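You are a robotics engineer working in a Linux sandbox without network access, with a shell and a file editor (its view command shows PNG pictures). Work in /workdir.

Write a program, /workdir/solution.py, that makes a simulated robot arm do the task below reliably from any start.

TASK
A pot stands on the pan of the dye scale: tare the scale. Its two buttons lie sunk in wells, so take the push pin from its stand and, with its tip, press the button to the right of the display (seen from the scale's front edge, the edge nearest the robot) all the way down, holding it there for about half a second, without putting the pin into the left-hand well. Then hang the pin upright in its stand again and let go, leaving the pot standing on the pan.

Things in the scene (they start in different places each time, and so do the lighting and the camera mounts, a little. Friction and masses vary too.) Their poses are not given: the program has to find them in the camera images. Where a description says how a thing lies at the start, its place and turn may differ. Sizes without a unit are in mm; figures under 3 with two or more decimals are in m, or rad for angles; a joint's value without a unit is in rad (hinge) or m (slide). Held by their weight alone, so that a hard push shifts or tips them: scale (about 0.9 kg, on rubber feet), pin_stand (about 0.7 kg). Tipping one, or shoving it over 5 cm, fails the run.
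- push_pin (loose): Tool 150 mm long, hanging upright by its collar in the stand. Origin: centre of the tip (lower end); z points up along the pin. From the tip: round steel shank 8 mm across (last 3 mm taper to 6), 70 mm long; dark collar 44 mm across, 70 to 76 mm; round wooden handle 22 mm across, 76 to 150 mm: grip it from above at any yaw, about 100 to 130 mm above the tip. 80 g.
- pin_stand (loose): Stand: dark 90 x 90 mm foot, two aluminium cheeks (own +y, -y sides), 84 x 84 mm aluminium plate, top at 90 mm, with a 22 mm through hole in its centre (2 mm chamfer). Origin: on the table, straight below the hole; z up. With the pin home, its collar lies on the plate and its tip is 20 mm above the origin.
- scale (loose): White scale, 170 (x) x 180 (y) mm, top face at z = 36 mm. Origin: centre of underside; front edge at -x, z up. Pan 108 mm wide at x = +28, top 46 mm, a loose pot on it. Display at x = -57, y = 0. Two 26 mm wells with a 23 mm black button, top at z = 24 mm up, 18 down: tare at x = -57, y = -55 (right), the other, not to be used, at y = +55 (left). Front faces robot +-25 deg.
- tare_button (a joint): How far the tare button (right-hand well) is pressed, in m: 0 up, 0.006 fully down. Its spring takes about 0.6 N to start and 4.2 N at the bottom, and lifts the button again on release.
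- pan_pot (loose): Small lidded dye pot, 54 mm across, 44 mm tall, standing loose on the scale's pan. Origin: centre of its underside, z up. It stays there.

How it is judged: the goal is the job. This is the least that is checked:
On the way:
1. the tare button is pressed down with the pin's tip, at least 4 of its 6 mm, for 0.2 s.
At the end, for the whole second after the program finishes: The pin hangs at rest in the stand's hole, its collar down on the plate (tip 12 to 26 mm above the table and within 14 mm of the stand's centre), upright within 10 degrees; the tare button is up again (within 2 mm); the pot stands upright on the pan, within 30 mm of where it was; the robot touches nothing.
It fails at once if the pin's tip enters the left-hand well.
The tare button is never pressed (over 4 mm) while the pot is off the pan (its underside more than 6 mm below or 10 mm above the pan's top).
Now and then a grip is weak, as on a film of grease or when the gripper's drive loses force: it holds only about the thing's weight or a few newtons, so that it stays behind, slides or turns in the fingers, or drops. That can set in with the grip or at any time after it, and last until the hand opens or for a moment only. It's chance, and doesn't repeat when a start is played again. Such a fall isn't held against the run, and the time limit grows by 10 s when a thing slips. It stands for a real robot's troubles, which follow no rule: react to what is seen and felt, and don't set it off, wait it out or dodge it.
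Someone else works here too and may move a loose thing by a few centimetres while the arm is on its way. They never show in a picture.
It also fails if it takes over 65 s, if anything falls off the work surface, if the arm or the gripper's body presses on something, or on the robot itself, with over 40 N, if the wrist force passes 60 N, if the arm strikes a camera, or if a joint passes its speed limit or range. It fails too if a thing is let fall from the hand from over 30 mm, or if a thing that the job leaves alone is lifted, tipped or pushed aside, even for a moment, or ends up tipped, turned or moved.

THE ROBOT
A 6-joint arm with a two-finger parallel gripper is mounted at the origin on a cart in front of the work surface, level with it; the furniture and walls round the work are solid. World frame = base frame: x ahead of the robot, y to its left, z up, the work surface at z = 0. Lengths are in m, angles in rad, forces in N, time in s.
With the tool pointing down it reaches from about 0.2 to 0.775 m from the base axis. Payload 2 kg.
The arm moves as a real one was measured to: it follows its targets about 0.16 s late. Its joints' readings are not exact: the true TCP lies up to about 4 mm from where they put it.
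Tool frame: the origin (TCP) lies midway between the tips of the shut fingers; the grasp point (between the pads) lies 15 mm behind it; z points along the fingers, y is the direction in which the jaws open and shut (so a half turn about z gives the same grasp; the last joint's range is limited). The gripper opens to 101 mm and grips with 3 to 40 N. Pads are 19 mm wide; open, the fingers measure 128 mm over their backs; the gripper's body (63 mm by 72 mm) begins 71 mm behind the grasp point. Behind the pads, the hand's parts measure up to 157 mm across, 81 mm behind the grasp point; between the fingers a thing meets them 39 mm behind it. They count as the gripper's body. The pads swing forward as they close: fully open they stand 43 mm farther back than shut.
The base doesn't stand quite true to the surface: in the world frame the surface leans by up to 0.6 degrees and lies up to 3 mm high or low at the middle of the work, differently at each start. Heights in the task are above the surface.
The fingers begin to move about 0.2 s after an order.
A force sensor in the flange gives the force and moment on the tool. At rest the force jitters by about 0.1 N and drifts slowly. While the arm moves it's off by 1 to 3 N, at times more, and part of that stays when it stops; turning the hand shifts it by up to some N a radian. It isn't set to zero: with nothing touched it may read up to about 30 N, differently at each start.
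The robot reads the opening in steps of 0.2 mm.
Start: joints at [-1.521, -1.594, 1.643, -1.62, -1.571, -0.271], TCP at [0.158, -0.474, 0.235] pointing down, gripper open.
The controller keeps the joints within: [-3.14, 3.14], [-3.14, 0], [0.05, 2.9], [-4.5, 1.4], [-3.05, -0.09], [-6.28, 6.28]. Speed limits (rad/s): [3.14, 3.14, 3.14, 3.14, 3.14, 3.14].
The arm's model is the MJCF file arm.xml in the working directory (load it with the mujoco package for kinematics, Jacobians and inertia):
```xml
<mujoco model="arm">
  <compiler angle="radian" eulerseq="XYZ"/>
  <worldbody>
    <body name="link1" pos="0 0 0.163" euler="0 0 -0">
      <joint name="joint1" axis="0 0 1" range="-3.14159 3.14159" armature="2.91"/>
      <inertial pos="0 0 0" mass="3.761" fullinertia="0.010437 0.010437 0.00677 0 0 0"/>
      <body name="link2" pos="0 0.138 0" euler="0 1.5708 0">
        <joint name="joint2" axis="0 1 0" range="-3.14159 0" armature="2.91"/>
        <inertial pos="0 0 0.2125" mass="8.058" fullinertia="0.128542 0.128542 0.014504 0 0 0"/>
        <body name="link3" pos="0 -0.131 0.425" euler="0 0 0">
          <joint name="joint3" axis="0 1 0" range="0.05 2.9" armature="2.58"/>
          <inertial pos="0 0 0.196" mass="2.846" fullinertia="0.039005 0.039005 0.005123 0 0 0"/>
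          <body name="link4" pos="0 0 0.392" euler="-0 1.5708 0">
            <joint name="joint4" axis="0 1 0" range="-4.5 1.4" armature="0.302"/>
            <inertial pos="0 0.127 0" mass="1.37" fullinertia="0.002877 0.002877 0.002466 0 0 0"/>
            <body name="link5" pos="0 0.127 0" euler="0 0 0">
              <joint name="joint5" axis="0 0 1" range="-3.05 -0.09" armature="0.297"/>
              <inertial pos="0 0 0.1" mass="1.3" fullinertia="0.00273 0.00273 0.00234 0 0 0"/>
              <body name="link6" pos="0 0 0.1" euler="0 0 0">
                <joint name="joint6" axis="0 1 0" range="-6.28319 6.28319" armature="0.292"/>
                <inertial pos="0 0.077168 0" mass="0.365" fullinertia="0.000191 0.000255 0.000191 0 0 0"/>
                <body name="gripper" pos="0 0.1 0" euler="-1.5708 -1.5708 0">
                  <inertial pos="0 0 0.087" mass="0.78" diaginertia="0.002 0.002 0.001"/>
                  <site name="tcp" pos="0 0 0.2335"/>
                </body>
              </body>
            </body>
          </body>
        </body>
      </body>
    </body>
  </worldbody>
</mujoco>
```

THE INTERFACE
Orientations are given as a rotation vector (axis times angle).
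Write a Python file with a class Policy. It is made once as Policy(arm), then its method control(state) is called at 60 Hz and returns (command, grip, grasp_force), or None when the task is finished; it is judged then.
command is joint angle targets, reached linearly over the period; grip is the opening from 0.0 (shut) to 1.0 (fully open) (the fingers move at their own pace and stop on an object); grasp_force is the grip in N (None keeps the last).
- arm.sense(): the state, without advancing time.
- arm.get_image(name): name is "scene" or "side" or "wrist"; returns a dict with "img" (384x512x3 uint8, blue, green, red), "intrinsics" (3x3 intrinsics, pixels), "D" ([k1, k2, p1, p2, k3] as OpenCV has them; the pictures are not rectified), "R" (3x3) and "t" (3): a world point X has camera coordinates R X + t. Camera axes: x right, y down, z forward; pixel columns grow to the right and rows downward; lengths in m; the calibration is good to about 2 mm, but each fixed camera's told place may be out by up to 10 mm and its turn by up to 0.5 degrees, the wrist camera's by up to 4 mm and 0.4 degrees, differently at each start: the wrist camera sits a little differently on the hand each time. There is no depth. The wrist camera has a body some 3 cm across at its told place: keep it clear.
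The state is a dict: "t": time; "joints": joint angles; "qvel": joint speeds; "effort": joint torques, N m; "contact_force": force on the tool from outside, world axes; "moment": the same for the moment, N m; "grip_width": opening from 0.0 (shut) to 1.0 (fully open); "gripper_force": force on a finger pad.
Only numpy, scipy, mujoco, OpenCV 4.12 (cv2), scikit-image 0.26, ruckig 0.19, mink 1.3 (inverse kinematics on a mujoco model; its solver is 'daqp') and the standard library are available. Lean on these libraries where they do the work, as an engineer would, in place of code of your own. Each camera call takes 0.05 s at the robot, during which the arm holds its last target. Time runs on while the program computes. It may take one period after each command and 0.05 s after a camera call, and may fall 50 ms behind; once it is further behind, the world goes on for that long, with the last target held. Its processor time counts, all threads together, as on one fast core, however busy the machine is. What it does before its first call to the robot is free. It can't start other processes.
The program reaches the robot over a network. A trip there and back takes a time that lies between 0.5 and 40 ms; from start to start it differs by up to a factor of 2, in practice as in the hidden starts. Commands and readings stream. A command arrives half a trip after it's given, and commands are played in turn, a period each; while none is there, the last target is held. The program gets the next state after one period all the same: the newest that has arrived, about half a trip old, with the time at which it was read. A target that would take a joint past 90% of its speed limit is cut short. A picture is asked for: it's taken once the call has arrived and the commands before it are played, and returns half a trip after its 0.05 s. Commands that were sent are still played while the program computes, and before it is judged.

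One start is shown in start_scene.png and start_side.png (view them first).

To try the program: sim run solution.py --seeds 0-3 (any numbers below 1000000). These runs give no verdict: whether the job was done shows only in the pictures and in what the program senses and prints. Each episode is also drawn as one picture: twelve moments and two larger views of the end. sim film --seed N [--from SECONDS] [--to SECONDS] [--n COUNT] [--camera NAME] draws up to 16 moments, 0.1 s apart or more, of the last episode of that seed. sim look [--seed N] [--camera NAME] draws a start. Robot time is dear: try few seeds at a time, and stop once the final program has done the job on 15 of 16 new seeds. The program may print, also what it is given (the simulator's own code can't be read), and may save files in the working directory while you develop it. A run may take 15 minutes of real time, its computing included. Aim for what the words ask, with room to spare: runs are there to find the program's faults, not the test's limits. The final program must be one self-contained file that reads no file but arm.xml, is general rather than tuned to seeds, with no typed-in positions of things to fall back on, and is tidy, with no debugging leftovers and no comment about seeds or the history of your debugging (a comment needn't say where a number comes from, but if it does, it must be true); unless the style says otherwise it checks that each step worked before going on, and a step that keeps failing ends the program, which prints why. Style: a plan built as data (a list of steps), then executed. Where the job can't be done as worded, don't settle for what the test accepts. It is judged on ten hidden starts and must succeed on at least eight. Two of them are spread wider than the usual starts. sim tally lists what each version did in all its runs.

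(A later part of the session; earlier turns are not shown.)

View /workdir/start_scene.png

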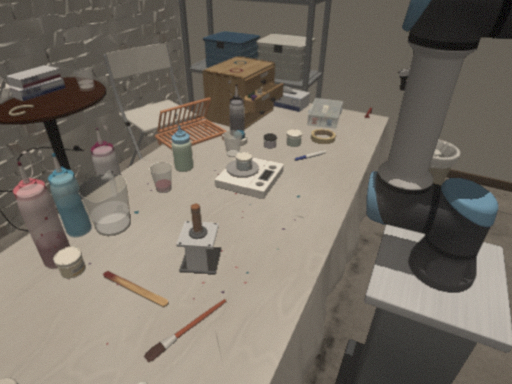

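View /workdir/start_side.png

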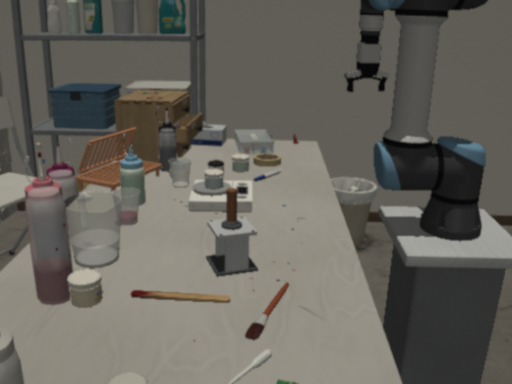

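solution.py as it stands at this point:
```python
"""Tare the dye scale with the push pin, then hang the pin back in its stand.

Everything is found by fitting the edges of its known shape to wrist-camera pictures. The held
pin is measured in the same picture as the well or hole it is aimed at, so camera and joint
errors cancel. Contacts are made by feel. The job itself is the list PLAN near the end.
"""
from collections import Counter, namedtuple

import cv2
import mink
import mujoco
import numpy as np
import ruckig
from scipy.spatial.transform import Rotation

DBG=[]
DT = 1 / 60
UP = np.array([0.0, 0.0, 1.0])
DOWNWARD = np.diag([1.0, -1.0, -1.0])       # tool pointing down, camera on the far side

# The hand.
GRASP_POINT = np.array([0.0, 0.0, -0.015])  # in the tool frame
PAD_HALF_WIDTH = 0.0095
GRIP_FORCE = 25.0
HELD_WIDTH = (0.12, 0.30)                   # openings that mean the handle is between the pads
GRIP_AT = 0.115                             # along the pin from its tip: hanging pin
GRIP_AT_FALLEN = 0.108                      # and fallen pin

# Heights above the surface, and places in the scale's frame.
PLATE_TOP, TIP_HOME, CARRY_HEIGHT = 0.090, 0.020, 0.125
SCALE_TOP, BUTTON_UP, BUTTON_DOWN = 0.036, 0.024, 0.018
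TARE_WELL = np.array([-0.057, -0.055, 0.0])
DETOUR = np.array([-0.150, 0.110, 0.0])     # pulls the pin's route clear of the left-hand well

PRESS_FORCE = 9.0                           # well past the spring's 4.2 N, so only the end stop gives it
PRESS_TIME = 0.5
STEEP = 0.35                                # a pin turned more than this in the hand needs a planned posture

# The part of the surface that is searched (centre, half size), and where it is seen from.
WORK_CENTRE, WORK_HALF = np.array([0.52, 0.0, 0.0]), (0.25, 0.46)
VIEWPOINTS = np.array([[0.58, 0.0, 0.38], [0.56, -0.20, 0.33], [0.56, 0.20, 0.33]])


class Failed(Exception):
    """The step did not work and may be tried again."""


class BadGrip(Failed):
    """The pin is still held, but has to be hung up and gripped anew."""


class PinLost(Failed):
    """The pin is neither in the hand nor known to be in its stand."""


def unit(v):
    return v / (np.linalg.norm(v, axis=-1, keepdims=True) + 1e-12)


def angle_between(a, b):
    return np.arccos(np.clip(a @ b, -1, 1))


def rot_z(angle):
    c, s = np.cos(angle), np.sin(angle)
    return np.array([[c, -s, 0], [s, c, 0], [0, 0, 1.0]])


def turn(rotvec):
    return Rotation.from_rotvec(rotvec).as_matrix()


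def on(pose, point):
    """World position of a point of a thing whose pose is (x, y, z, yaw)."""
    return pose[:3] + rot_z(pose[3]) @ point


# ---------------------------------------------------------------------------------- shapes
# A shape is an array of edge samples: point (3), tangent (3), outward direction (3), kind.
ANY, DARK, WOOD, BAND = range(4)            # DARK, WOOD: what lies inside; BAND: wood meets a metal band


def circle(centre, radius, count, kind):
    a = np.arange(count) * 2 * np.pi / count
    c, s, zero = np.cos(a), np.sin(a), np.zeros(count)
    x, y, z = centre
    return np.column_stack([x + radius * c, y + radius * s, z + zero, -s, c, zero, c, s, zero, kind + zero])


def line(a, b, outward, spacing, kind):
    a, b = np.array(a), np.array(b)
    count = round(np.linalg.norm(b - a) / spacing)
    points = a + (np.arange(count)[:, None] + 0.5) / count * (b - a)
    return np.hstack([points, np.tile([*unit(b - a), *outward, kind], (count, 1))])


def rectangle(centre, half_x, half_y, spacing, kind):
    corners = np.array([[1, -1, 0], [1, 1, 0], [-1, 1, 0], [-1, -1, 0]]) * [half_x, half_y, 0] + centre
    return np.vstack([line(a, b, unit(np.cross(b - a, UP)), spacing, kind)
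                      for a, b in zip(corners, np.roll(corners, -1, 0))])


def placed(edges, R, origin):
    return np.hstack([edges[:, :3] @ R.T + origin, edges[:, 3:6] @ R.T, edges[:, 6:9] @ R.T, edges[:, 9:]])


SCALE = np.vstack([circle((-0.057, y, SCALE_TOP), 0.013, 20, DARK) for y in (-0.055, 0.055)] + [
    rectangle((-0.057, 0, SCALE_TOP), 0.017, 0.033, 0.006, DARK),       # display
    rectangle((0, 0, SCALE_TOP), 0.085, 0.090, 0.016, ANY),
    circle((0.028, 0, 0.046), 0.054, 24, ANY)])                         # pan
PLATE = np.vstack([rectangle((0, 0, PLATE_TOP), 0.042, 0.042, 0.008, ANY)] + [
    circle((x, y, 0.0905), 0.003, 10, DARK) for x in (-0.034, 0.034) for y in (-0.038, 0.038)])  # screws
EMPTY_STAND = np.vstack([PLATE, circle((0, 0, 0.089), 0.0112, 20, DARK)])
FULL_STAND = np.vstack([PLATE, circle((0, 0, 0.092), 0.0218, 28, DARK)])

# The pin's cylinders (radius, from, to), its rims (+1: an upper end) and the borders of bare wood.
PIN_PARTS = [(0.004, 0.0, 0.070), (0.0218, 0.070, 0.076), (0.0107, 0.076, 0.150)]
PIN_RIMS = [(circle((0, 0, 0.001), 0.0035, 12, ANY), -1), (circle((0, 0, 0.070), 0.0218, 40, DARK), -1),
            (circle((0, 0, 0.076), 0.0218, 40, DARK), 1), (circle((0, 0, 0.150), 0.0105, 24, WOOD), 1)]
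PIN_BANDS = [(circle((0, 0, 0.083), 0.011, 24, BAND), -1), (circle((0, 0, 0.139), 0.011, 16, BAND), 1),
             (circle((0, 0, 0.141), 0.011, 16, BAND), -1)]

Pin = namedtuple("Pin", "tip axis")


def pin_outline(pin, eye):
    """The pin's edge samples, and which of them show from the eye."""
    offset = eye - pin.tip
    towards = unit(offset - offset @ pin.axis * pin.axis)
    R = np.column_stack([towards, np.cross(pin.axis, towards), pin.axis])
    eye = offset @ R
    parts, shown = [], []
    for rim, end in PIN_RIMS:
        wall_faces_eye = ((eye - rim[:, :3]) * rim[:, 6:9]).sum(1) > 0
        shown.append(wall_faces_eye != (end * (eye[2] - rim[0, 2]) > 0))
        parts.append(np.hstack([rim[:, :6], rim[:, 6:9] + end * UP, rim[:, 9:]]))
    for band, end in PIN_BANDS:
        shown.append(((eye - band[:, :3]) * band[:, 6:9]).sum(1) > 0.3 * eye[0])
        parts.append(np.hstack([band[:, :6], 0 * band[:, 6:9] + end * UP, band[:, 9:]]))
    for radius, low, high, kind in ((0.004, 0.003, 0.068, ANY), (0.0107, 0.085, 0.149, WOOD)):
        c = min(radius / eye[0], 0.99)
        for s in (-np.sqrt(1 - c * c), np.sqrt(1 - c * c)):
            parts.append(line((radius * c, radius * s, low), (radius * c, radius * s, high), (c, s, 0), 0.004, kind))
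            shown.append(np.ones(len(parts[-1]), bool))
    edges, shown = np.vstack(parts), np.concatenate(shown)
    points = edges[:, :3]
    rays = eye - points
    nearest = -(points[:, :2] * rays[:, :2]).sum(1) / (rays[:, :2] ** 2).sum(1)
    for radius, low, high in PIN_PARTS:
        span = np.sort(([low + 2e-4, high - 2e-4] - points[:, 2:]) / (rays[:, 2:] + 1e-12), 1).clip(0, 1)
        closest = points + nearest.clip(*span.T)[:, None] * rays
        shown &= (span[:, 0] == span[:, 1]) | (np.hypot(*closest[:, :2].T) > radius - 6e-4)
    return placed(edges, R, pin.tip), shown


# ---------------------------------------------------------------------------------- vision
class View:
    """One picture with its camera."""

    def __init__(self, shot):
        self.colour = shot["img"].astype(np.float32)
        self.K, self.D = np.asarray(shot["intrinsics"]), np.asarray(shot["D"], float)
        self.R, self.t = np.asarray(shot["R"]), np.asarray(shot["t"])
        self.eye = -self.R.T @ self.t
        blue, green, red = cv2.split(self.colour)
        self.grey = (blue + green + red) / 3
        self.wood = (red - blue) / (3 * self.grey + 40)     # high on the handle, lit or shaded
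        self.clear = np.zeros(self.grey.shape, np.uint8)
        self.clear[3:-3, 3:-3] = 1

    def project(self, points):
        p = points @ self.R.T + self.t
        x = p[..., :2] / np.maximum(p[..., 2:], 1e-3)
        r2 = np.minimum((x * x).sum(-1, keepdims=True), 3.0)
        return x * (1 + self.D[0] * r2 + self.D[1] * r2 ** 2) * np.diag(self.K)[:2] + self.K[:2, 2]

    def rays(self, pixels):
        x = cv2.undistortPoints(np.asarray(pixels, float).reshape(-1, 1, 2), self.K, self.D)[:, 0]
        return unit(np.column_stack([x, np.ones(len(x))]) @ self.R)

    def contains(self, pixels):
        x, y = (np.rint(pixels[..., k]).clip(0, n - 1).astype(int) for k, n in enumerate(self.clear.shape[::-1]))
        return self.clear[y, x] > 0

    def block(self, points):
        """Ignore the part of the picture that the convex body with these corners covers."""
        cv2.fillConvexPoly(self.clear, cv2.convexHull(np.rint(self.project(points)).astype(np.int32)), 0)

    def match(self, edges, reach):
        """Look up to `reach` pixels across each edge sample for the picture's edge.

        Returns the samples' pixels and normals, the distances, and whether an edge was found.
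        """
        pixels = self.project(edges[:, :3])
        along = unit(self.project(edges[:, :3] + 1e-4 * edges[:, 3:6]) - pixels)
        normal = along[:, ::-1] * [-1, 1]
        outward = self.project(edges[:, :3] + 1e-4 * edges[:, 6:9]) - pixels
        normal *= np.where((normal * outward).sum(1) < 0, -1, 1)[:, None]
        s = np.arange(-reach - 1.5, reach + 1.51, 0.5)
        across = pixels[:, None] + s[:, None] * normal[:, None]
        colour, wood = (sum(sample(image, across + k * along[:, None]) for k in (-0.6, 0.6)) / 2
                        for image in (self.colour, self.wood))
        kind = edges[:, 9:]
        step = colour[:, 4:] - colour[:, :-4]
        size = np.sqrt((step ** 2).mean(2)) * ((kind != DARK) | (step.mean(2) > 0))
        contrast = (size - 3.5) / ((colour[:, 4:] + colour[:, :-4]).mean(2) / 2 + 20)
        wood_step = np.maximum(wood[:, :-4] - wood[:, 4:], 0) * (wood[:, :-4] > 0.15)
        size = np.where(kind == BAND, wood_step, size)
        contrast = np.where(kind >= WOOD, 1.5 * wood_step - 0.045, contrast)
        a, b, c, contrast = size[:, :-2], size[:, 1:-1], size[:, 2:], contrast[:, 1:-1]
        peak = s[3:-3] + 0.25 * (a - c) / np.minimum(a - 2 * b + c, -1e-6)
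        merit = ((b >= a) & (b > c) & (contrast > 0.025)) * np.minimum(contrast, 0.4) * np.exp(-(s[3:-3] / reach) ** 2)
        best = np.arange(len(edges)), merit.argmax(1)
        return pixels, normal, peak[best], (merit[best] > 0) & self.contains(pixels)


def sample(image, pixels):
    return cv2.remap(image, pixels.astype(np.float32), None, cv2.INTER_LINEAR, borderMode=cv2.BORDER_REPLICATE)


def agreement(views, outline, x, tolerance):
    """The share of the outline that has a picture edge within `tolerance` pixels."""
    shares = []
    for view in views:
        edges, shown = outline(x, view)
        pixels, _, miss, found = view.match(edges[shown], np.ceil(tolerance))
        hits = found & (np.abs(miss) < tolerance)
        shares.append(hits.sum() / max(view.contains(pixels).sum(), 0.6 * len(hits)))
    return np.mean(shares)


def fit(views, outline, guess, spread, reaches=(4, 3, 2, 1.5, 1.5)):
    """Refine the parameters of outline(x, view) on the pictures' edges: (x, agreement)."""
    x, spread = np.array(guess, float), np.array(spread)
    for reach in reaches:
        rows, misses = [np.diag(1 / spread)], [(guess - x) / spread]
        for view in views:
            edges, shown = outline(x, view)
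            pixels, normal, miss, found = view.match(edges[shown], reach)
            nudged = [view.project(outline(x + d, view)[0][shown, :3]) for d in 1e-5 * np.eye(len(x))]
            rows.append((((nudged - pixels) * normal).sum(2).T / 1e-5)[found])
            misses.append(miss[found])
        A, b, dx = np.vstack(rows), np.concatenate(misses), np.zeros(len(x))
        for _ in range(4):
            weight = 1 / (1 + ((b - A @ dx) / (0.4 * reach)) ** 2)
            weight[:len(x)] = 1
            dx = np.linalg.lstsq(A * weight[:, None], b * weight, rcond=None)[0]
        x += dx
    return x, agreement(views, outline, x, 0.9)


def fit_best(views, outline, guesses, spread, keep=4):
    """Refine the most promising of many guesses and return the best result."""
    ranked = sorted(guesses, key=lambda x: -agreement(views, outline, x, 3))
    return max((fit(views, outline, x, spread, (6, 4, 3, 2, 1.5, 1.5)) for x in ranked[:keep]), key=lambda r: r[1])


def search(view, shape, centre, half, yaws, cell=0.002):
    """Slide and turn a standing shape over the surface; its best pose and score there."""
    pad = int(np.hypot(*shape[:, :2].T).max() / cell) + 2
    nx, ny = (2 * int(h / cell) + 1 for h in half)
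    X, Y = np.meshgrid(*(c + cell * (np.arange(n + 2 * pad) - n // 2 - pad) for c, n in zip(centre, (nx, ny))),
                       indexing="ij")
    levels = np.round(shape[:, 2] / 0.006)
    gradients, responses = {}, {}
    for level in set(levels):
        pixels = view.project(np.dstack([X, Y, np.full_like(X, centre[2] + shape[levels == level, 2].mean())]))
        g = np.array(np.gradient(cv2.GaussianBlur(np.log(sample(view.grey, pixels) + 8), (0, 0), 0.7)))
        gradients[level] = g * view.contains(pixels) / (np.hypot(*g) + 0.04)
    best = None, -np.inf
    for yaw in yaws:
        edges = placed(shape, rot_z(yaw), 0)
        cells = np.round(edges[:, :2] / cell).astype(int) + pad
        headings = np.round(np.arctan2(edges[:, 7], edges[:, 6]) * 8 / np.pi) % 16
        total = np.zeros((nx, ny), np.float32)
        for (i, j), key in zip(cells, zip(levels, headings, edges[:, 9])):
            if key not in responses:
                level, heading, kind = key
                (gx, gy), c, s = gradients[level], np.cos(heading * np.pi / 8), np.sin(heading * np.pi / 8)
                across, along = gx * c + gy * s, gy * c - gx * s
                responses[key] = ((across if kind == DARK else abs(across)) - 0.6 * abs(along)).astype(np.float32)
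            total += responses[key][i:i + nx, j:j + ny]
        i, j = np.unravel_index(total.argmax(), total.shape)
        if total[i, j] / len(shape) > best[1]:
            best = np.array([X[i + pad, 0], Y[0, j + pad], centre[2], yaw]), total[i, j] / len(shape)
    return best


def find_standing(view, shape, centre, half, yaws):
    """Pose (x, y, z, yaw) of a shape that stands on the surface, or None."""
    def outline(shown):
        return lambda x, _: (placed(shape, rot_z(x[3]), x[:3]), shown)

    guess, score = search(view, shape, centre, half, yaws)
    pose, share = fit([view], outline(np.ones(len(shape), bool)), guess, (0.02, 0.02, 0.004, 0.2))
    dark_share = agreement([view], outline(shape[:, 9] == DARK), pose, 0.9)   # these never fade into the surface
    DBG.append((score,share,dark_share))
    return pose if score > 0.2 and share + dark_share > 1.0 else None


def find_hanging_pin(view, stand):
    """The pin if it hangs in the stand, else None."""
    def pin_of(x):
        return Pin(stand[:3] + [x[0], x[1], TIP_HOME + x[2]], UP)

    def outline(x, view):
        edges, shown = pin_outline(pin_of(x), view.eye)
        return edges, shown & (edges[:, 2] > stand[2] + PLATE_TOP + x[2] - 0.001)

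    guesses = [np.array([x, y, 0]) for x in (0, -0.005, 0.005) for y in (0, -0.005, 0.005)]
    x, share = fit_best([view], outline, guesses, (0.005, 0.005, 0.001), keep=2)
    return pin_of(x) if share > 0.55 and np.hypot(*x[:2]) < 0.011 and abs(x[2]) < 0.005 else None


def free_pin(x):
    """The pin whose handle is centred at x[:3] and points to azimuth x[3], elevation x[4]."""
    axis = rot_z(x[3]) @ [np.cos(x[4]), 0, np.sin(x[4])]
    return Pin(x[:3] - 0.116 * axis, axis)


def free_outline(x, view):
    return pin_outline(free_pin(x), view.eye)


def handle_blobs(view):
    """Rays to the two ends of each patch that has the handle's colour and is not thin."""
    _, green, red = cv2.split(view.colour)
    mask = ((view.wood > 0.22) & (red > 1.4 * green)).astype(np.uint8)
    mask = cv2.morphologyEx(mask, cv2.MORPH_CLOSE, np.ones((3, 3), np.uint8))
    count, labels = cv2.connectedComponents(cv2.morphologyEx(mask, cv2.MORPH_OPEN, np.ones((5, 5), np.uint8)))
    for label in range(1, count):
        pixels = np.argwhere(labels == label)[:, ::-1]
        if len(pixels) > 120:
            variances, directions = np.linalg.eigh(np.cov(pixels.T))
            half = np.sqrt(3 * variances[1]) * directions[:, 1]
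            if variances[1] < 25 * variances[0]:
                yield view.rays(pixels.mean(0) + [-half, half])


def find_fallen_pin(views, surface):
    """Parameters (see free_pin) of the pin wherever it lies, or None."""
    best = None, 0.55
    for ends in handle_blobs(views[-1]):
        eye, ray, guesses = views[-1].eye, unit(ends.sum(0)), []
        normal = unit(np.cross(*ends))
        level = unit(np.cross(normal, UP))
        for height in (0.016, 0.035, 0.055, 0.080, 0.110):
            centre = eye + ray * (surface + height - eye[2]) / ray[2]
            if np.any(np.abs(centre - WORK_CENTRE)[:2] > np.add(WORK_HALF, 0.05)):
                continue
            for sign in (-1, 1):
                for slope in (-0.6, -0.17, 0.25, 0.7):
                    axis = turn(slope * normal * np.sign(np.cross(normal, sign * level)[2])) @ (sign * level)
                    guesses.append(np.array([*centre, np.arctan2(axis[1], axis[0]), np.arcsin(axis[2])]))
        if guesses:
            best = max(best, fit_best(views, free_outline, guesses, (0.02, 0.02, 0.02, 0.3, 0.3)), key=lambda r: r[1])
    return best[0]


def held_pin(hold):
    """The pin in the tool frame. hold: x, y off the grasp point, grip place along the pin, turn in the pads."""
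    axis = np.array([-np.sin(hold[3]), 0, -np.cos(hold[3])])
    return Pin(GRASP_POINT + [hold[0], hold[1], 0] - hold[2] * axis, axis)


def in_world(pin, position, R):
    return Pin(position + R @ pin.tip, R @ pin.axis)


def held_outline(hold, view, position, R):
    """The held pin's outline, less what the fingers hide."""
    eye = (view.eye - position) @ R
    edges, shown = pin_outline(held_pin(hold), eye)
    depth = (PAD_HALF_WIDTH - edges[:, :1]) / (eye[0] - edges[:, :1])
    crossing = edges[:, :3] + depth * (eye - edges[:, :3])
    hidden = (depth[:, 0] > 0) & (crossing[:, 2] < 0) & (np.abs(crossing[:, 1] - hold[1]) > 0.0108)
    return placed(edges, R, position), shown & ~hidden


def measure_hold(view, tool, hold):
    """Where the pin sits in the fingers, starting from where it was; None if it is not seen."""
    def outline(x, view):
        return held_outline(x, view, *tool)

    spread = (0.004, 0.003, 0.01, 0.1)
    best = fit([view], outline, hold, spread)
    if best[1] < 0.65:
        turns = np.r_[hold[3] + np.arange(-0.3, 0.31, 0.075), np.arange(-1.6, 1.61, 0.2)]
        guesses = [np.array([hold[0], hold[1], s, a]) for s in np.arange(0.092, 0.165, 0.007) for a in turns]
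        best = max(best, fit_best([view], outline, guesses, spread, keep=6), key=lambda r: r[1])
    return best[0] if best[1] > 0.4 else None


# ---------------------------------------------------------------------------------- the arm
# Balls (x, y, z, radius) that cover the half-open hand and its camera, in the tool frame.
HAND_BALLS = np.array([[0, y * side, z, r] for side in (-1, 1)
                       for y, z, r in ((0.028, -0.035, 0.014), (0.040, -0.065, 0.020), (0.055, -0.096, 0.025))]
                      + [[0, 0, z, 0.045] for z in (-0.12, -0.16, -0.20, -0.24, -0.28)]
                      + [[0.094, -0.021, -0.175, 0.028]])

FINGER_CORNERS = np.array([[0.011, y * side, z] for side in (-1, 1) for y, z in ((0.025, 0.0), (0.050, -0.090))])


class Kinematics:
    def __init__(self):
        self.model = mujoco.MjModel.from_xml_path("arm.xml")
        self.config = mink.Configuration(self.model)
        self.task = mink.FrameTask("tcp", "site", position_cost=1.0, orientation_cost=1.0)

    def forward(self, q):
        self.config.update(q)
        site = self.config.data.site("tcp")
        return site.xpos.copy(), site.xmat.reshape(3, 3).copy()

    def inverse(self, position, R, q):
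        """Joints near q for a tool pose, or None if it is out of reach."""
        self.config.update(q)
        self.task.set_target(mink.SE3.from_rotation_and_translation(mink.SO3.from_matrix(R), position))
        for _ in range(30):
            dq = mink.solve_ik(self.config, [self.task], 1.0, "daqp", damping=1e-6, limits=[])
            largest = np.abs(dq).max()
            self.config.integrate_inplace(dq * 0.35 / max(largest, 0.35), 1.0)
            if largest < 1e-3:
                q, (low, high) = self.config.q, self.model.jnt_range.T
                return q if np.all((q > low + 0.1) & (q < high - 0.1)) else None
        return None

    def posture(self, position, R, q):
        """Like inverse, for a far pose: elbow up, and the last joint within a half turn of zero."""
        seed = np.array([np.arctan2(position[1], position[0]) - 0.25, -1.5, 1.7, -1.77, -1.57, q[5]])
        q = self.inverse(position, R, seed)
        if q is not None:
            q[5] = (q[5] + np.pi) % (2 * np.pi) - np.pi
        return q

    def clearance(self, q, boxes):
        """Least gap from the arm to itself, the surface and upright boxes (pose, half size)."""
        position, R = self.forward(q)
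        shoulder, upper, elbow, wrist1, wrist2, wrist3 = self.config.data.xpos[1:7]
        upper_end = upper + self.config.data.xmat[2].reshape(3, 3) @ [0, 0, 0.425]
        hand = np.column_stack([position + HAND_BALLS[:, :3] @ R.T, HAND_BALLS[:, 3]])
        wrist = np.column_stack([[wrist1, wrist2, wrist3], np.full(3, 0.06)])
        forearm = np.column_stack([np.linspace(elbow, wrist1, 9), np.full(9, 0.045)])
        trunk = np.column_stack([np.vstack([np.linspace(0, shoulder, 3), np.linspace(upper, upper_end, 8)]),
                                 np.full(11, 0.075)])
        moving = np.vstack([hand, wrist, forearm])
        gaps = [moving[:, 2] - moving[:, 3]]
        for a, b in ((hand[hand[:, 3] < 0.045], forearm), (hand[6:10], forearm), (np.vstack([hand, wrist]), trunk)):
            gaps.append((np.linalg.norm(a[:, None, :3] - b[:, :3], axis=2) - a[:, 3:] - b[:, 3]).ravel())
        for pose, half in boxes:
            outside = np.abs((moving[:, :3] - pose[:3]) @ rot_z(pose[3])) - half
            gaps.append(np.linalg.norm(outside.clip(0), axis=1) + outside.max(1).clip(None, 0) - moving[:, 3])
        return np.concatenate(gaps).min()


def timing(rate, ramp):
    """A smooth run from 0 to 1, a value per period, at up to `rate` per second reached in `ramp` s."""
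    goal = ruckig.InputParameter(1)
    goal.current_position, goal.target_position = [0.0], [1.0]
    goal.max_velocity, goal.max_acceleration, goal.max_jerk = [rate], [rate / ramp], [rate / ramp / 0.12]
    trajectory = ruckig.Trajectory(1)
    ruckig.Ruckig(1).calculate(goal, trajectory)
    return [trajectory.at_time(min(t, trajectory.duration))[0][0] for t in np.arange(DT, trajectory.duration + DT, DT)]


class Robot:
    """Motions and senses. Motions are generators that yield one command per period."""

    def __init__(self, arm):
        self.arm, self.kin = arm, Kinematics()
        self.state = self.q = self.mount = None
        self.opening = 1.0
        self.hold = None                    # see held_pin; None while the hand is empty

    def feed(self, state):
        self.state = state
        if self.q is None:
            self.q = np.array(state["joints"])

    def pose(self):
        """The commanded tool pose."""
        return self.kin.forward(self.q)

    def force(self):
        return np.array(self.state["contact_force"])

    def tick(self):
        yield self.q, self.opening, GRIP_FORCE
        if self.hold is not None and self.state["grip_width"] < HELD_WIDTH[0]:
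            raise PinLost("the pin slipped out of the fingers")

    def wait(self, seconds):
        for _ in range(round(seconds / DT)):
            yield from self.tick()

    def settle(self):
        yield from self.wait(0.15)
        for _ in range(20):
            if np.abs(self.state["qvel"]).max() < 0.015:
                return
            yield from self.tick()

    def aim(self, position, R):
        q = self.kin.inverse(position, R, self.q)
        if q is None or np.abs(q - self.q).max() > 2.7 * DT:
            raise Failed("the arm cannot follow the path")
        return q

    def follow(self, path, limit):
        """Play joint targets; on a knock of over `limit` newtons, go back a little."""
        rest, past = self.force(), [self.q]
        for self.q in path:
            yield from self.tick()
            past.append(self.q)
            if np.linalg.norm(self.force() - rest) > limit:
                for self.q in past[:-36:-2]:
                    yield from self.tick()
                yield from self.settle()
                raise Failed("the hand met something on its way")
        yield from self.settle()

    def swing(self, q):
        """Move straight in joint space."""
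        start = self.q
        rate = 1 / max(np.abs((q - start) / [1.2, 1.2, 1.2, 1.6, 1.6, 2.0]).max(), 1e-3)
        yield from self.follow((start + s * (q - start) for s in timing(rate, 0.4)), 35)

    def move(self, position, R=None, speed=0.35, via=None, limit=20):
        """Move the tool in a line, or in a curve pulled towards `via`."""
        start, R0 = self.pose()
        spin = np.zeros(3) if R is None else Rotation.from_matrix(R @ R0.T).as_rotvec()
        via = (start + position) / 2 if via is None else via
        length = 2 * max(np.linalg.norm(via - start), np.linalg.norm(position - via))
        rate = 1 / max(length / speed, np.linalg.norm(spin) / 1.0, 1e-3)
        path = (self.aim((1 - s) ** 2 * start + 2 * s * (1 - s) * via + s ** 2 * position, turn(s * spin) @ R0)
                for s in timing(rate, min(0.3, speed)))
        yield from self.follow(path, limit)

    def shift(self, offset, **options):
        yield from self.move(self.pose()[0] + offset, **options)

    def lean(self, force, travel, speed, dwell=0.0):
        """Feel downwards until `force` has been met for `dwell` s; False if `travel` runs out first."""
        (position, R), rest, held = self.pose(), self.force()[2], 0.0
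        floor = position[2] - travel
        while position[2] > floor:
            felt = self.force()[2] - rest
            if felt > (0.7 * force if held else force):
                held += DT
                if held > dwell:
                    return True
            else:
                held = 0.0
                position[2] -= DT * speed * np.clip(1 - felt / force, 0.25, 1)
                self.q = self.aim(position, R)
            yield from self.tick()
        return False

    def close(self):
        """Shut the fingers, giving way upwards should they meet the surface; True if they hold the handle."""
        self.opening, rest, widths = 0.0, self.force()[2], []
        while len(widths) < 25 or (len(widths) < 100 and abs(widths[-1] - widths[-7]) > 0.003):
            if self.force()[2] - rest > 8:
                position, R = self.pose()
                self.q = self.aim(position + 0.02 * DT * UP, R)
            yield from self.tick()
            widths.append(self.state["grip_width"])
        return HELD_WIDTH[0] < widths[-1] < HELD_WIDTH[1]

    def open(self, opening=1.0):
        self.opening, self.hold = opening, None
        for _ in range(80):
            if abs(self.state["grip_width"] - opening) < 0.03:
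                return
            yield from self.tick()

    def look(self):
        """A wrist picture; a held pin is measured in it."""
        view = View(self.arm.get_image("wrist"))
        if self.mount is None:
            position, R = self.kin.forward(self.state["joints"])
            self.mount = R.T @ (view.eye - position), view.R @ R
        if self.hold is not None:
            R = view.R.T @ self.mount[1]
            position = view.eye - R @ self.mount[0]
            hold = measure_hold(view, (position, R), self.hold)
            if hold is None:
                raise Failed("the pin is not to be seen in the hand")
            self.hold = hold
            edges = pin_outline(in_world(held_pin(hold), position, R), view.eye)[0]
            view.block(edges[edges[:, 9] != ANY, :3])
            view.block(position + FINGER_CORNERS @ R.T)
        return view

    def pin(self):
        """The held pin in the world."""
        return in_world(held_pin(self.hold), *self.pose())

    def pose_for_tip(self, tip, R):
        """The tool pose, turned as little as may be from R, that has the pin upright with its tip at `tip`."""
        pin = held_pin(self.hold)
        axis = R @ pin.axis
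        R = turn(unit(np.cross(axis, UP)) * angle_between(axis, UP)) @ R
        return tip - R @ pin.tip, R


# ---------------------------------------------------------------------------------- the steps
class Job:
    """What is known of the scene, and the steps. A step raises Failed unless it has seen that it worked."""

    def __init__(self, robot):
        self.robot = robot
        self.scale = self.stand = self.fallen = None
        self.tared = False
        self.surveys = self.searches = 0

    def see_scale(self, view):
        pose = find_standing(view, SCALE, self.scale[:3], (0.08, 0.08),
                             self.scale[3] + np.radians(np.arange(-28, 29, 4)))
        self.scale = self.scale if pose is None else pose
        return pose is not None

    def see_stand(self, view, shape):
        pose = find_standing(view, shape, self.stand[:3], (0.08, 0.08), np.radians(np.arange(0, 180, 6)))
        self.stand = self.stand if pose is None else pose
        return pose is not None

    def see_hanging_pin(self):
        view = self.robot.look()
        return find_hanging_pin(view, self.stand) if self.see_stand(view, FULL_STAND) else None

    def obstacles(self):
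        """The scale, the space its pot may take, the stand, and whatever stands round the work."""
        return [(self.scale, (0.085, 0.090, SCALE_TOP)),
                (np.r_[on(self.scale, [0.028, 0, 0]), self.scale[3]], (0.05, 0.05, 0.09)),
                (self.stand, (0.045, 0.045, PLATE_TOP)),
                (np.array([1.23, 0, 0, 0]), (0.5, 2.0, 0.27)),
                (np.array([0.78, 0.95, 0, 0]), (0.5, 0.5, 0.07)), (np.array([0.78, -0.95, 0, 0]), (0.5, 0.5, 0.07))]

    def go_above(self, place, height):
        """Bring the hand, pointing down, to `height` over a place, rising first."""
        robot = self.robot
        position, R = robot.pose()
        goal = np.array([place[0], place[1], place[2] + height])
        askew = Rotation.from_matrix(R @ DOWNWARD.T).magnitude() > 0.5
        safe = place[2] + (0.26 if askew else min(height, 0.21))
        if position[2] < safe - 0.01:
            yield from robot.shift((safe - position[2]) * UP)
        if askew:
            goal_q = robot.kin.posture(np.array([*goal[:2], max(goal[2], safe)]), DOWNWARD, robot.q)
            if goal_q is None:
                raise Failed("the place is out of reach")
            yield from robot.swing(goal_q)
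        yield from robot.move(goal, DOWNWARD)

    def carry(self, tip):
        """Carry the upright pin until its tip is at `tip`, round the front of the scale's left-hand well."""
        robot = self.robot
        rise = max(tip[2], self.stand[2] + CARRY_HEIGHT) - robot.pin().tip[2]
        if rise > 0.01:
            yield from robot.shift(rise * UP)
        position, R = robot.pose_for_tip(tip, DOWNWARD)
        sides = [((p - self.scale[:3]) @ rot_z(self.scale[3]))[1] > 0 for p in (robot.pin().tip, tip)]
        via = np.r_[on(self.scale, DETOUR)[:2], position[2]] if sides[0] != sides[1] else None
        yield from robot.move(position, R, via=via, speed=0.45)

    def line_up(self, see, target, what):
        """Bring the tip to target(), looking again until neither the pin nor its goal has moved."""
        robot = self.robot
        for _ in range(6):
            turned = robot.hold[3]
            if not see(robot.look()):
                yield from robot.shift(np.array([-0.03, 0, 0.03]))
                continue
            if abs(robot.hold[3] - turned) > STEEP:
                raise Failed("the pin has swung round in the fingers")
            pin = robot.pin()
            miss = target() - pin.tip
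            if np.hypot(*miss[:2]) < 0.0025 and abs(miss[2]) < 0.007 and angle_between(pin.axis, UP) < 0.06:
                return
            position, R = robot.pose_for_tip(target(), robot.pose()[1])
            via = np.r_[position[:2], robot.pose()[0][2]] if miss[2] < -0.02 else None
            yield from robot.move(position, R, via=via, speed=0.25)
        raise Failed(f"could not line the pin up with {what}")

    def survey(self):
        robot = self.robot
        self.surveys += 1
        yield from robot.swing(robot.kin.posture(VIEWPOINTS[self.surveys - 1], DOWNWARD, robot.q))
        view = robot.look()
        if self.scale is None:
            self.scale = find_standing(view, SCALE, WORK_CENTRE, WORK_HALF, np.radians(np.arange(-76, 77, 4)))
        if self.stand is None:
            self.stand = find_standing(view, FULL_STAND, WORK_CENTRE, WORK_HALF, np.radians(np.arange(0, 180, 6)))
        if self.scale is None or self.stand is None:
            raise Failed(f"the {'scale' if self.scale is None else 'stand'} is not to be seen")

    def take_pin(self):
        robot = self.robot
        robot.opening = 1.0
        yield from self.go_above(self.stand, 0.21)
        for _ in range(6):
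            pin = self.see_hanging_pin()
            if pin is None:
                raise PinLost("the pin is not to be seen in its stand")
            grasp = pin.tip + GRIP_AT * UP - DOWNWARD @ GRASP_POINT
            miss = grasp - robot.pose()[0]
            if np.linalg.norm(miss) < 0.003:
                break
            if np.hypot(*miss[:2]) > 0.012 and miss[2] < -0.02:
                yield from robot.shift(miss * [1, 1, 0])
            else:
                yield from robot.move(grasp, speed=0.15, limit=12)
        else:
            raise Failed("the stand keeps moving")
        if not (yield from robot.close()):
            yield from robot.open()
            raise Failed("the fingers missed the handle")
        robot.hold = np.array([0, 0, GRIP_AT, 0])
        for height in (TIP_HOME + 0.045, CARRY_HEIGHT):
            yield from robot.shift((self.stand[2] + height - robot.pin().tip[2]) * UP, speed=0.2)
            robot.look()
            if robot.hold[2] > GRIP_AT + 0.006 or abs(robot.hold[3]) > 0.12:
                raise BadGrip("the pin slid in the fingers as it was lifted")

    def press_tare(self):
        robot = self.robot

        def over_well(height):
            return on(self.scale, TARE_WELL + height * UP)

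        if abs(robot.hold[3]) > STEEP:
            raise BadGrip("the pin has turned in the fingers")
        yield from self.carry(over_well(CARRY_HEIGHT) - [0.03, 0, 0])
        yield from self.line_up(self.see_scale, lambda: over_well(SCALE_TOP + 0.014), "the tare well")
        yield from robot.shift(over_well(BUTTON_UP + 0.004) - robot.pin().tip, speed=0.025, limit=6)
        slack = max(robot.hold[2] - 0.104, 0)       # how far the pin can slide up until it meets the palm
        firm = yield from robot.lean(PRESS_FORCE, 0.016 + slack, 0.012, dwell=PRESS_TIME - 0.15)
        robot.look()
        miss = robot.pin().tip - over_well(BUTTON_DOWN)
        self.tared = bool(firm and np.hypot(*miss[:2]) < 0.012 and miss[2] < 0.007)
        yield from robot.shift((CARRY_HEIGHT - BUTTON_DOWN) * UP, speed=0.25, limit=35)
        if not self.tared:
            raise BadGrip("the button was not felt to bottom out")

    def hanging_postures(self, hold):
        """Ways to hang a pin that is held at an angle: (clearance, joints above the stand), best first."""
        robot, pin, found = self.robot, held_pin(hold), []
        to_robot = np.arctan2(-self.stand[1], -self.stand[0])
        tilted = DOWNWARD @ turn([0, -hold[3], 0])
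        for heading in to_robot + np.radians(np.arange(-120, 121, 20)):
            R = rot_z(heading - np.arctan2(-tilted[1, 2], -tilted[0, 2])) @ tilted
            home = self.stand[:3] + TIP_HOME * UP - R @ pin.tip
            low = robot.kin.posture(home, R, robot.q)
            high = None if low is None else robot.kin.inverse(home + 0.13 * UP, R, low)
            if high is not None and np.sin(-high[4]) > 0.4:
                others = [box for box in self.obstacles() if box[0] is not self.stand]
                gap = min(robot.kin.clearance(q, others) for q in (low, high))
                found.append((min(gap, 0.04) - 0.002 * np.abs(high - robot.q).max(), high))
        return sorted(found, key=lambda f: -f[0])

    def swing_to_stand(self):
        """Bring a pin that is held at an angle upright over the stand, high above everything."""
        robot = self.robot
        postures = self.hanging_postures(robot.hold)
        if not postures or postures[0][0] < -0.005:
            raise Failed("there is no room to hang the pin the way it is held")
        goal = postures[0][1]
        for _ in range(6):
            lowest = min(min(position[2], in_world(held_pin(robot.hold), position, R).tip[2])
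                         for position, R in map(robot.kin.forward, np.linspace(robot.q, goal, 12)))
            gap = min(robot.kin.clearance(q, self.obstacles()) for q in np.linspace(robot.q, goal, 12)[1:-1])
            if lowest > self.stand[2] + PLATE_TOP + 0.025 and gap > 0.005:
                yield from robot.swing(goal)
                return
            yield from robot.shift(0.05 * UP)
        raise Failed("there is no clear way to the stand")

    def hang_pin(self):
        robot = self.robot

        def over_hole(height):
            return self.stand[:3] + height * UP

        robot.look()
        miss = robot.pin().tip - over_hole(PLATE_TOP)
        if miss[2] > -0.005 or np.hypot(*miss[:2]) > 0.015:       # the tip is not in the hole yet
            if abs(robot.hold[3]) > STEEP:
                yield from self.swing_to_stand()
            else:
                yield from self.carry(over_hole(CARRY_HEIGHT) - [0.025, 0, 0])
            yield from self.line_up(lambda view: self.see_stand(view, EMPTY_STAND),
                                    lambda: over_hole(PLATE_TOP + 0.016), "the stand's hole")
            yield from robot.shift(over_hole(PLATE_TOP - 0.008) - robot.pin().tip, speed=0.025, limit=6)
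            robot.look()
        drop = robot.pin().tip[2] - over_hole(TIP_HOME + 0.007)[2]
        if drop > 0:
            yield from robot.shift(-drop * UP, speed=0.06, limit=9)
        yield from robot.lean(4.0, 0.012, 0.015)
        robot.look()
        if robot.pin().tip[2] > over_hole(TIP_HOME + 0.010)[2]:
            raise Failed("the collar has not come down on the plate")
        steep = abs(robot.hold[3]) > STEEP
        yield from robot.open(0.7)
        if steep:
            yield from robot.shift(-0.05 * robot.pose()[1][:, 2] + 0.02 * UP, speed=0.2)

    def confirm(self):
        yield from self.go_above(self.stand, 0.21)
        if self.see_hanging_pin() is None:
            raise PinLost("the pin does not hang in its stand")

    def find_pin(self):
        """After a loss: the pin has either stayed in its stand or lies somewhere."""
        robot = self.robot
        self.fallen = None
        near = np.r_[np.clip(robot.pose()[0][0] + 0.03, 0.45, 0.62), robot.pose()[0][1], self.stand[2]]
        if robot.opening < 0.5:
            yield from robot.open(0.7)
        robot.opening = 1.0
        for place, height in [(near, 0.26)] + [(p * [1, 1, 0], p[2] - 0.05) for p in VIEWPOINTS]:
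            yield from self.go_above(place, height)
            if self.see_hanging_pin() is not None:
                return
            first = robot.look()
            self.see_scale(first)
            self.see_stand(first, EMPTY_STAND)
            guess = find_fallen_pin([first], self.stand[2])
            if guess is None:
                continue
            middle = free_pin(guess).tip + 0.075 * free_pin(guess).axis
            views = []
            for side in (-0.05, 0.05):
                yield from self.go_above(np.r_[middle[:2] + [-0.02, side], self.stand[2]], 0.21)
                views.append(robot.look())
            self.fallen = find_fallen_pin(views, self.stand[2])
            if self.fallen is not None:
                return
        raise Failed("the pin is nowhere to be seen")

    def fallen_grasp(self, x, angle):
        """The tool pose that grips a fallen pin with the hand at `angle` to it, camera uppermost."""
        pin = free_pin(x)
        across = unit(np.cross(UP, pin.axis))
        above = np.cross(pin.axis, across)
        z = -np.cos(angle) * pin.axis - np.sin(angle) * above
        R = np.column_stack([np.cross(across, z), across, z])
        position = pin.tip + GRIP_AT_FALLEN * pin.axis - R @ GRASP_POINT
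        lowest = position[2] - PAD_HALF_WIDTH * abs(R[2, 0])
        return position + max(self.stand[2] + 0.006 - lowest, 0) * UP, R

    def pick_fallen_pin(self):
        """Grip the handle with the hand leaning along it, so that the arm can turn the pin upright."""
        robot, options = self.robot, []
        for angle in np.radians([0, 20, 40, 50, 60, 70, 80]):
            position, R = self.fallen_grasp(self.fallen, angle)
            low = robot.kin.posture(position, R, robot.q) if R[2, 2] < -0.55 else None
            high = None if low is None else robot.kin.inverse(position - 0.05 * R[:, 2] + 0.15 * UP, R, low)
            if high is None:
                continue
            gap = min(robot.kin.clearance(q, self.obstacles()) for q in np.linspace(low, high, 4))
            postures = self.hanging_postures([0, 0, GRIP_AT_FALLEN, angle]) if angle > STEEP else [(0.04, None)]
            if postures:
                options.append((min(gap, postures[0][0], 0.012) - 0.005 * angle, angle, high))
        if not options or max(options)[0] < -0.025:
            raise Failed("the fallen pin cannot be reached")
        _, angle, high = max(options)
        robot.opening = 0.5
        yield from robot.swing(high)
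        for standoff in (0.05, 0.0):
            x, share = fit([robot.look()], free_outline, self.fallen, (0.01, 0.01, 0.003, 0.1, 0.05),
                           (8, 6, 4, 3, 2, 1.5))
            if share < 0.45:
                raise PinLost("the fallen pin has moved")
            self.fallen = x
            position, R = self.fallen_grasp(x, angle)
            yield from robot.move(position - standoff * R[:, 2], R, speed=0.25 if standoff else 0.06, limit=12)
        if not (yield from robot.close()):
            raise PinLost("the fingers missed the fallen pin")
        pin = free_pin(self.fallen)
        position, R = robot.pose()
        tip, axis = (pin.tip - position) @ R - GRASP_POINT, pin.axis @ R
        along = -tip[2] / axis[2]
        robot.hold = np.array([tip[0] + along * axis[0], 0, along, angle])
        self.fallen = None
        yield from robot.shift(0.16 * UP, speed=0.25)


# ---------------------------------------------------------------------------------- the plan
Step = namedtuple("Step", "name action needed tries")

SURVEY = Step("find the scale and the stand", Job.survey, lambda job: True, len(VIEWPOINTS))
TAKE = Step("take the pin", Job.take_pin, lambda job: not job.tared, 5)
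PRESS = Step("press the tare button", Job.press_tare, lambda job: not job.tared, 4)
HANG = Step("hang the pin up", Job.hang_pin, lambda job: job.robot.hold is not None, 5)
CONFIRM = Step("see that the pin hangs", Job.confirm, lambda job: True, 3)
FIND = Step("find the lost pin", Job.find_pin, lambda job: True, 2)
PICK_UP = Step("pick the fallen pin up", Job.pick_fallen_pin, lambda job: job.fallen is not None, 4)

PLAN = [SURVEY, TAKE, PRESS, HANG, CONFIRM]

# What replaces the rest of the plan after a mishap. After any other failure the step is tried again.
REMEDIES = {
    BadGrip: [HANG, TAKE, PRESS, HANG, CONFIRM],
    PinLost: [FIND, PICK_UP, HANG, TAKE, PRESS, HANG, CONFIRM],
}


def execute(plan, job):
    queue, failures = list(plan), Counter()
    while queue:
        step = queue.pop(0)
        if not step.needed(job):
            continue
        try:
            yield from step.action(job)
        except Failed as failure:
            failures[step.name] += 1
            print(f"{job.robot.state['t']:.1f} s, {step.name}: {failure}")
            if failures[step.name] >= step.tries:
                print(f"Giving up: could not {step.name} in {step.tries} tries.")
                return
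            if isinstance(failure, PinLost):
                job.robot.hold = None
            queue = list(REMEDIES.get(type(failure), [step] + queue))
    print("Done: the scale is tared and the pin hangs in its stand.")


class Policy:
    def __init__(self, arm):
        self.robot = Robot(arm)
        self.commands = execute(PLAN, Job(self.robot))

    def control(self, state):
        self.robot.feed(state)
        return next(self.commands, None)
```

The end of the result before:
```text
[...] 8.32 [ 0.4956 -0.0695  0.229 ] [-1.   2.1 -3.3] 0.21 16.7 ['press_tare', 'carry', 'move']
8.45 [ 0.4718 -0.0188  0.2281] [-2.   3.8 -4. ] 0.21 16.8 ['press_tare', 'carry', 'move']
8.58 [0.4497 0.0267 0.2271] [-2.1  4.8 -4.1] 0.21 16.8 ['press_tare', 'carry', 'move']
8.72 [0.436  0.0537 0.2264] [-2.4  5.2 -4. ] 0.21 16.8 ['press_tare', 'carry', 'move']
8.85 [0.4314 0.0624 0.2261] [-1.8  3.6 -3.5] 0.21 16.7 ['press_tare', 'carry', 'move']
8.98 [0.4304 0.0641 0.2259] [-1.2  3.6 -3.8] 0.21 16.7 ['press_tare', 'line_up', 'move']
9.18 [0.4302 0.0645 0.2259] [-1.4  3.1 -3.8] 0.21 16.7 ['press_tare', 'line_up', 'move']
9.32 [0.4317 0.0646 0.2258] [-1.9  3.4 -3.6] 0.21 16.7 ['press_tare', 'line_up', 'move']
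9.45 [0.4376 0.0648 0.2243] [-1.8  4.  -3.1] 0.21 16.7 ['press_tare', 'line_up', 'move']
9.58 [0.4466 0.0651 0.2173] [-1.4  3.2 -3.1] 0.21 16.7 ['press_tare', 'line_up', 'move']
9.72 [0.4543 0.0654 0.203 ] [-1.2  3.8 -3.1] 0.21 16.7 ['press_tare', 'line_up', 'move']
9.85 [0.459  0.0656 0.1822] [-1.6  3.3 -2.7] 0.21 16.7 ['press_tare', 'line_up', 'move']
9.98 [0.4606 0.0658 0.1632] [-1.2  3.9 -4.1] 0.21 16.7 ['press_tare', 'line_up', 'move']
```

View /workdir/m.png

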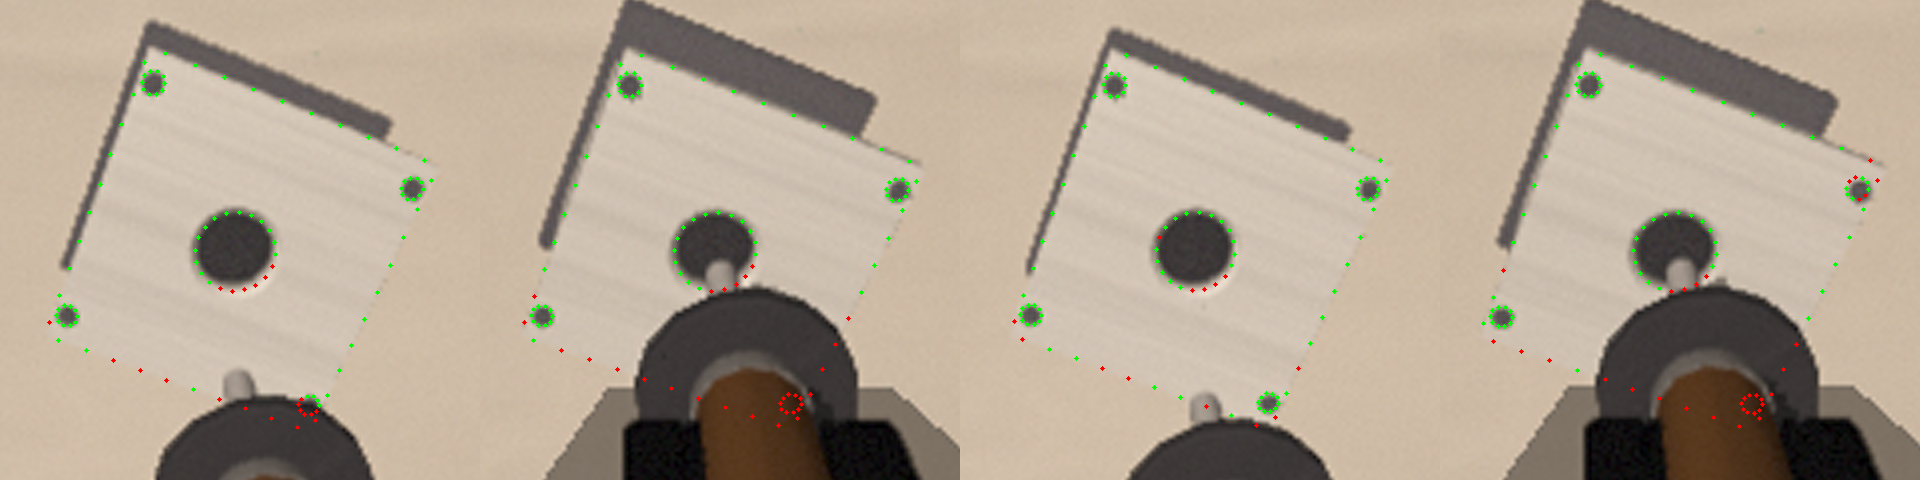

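```bash
cd /workdir; python - <<'E'
s=open('solution.py').read()
def rep(a,b):
    global s
    assert s.count(a)==1,(a,s.count(a)); s=s.replace(a,b)
rep("DBG=[]\n","")
rep('''    guess, score = search(view, shape, centre, half, yaws)
    pose, share = fit([view], outline(np.ones(len(shape), bool)), guess, (0.02, 0.02, 0.004, 0.2))
    dark_share = agreement([view], outline(shape[:, 9] == DARK), pose, 0.9)   # these never fade into the surface
    DBG.append((score,share,dark_share))
    return pose if score > 0.2 and share + dark_share > 1.0 else None
''','''    best = None, 0.58
    for guess in search(view, shape, centre, half, yaws)[:5]:
        pose, share = fit([view], outline(np.ones(len(shape), bool)), guess, (0.02, 0.02, 0.004, 0.2))
        dark_share = agreement([view], outline(shape[:, 9] == DARK), pose, 0.9)   # pale edges may not show at all
        best = max(best, (pose, (share + dark_share) / 2), key=lambda r: r[1])
    return best[0]
''')
rep("its best pose and score there.","its best pose at each yaw, best first.")
rep("    best = None, -np.inf\n","    found = []\n")
rep('''        if total[i, j] / len(shape) > best[1]:
            best = np.array([X[i + pad, 0], Y[0, j + pad], centre[2], yaw]), total[i, j] / len(shape)
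    return best
''','''        found.append((total[i, j], X[i + pad, 0], Y[0, j + pad], centre[2], yaw))
    return np.array(sorted(found, reverse=True))[:, 1:]
''')
rep("        return find_hanging_pin(view, self.stand) if self.see_stand(view, FULL_STAND) else None\n","        self.see_stand(view, FULL_STAND)\n        return find_hanging_pin(view, self.stand)\n")
rep("GRIP_FORCE = 25.0\n","GRIP_FORCE, FULL_GRIP_FORCE = 25.0, 40.0\n")
rep("""        self.opening = 1.0
        self.hold = None """,'''        self.opening, self.squeeze = 1.0, GRIP_FORCE
        self.pad_force = 0.0                # as felt when the fingers had shut
        self.hold = None ''')
rep('''        yield self.q, self.opening, GRIP_FORCE
        if self.hold is not None and self.state["grip_width"] < HELD_WIDTH[0]:
            raise PinLost("the pin slipped out of the fingers")
''','''        """One period. A held pin is watched: a grip that weakens is tightened."""
        yield self.q, self.opening, self.squeeze
        if self.hold is not None:
            if self.state["grip_width"] < HELD_WIDTH[0]:
                raise PinLost("the pin slipped out of the fingers")
            if self.state["gripper_force"] < 0.85 * self.pad_force:
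                self.squeeze = FULL_GRIP_FORCE
''')
rep('''        self.opening, rest, widths = 0.0, self.force()[2], []
''','''        self.opening, self.squeeze = 0.0, GRIP_FORCE
        rest, widths = self.force()[2], []
''')
rep('''        return HELD_WIDTH[0] < widths''','''        self.pad_force = self.state["gripper_force"]
        return HELD_WIDTH[0] < widths''')
rep('''                raise BadGrip("the pin slid in the fingers as it was lifted")
''','''                raise BadGrip("the pin slid in the fingers as it was lifted")
            if robot.state["gripper_force"] < 0.7 * GRIP_FORCE:
                raise BadGrip("the grip has gone weak")
''')
rep("dwell=PRESS_TIME - 0.15)","dwell=PRESS_TIME - RELEASE_LAG)")
rep("PRESS_TIME = 0.5\n","PRESS_TIME, RELEASE_LAG = 0.5, 0.25         # the button stays down during the picture and the arm's lag\n")
rep("over_hole(TIP_HOME + 0.007)[2]","over_hole(TIP_HOME + 0.005)[2]")
rep("robot.lean(4.0, 0.012, 0.015)","robot.lean(3.5, 0.010, 0.009)")
rep('''        """The scale, the space its pot may take, the stand, and whatever stands round the work."""
        return [(self.scale, (0.085, 0.090, SCALE_TOP)),
                (np.r_[on(self.scale, [0.028, 0, 0]), self.scale[3]], (0.05, 0.05, 0.09)),
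                (self.stand, (0.045, 0.045, PLATE_TOP)),
                (np.array([1.23, 0, 0, 0]), (0.5, 2.0, 0.27)),
                (np.array([0.78, 0.95, 0, 0]), (0.5, 0.5, 0.07)), (np.array([0.78, -0.95, 0, 0]), (0.5, 0.5, 0.07))]
''','''        """Boxes round the scale, the space its pot may take, and the stand."""
        return [(self.scale, (0.085, 0.090, SCALE_TOP)),
                (np.r_[on(self.scale, [0.028, 0, 0]), self.scale[3]], (0.05, 0.05, 0.09)),
                (self.stand, (0.045, 0.045, PLATE_TOP))]

    def room(self, postures, boxes):
        """The arm's least clearance in some postures, marked down if it reaches low beyond the searched patch."""
        gap, beyond = (min(self.robot.kin.clearance(q, b) for q in postures) for b in (boxes, SURROUNDINGS))
        return min(gap, 0.04) + 0.3 * min(beyond, 0)
''')
rep('''                others = [box for box in self.obstacles() if box[0] is not self.stand]
                gap = min(robot.kin.clearance(q, others) for q in (low, high))
                found.append((min(gap, 0.04) - 0.002 * np.abs(high - robot.q).max(), high))
''','''                room = self.room((low, high), self.obstacles()[:2])
                found.append((room - 0.002 * np.abs(high - robot.q).max(), high))
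''')
rep("postures[0][0] < -0.005","postures[0][0] < -0.015")
rep("            gap = min(robot.kin.clearance(q, self.obstacles()) for q in np.linspace(low, high, 4))\n","            gap = self.room(np.linspace(low, high, 4), self.obstacles())\n")
rep('''[0.56, 0.20, 0.33]])
''','''[0.56, 0.20, 0.33]])
# Boxes (pose, half size) beyond that part, where other things may stand: tall at the back, low at the sides.
SURROUNDINGS = [(np.array([1.27, 0, 0, 0]), (0.5, 2.0, 0.27)),
                (np.array([0.77, 0.96, 0, 0]), (0.5, 0.5, 0.07)), (np.array([0.77, -0.96, 0, 0]), (0.5, 0.5, 0.07))]
''')
open('solution.py','w').write(s)
E
cat > drop.py <<'E'
_Q=Policy
class Policy(_Q):
    t0=None; td=None
    def control(s,st):
        r=super().control(st); k=_stack(s.commands)
        if s.t0 is None and k[:2]==[DROPSTEP,'carry']: s.t0=st['t']+np.random.default_rng().uniform(.3,1.1)
        if r is not None and s.t0 is not None and s.t0<st['t']<s.t0+.3: return r[0],.3,r[2]
        return r
DROPSTEP=['press_tare','hang_pin'][time.time_ns()//1000%2]
E
cat solution.py tail.py > dev.py; cat dev.py drop.py > devdrop.py; sim run devdrop.py --seeds 11,14,15
```

```text
seed 11: ran (53.97 s, 1.44 s of it while the program computed)
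  peaks (forces smoothed over 0.04 s; joint_speed as a share of its limit): {'wrist_N': 14.94, 'joint_speed': 0.63}
  printed:
    8.8 s, press the tare button: the pin is not to be seen in the hand
    9.2 s, press the tare button: the pin slipped out of the fingers
    Done: the scale is tared and the pin hangs in its stand.
    d/r_1799213964876132780.pkl survey@0.0 take_pin@1.9 press_tare@7.6 find_pin@9.2 pick_fallen_pin@13.6 hang_pin@20.7 take_pin@30.1 press_tare@38.1 hang_pin@44.8 confirm@51.2 end@52.6
    slide [119 120 120 127 128 129 129 128 118 119 120 120 119 120 120 119 119 118] turn [0.01 0.02 0.02 0.82 0.83 0.83 0.83 0.84 0.01 0.02 0.01 0.02 0.01 0.01 0.01 0.01 0.01 0.  ]
    scale [ 0.5324  0.0944 -0.0013 -0.378 ] moved mm [0.6 1.6 1.9] stand [ 0.5251 -0.1318  0.      2.773 ] moved mm [3.4 6.6 3.2] 
seed 14: ran (47.49 s, 2.19 s of it while the program computed)
  peaks (forces smoothed over 0.04 s; joint_speed as a share of its limit): {'wrist_N': 13.67, 'joint_speed': 0.38}
  printed:
    16.6 s, hang the pin up: the pin slipped out of the fingers
    31.7 s, find the lost pin: the pin is nowhere to be seen
    46.1 s, find the lost pin: the pin is nowhere to be seen
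    Giving up: could not find the lost pin in 2 tries.
    d/r_1799213964956898241.pkl survey@0.0 take_pin@1.9 press_tare@7.6 hang_pin@15.3 find_pin@16.6 end@46.1
    slide [117 117 117 117 117 117] turn [0.   0.01 0.01 0.01 0.   0.01]
    scale [ 0.4528 -0.2398  0.0032  0.2828] moved mm [2.  2.1 2.9] stand [0.5956 0.1307 0.005  0.2164] moved mm [1.9 1.8 4. ] 
seed 15: ran (20.58 s, 1.38 s of it while the program computed)
  peaks (forces smoothed over 0.04 s; joint_speed as a share of its limit): {'wrist_N': 1.92, 'joint_speed': 0.38}
  printed:
    3.9 s, take the pin: the pin is not to be seen in its stand
    7.7 s, take the pin: the pin is not to be seen in its stand
    11.5 s, take the pin: the pin is not to be seen in its stand
    15.4 s, take the pin: the pin is not to be seen in its stand
    19.2 s, take the pin: the pin is not to be seen in its stand
    Giving up: could not take the pin in 5 tries.
    d/r_1799213965038983663.pkl survey@0.0 take_pin@1.9 find_pin@3.9 take_pin@6.3 find_pin@7.7 take_pin@10.2 find_pin@11.5 take_pin@14.0 find_pin@15.4 take_pin@17.9 end@19.2
    scale [ 0.6318  0.2584  0.003  -0.3624] moved mm [0. 0. 0.] stand [ 0.6566 -0.1927  0.0037  2.9896] moved mm [0.7 0.5 1.8] 
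seed 11 drawn, picture: /workdir/pics/film_15_11.png
seed 14 drawn, picture: /workdir/pics/film_15_14.png
seed 15 drawn, picture: /workdir/pics/film_15_15.png
3 run
```

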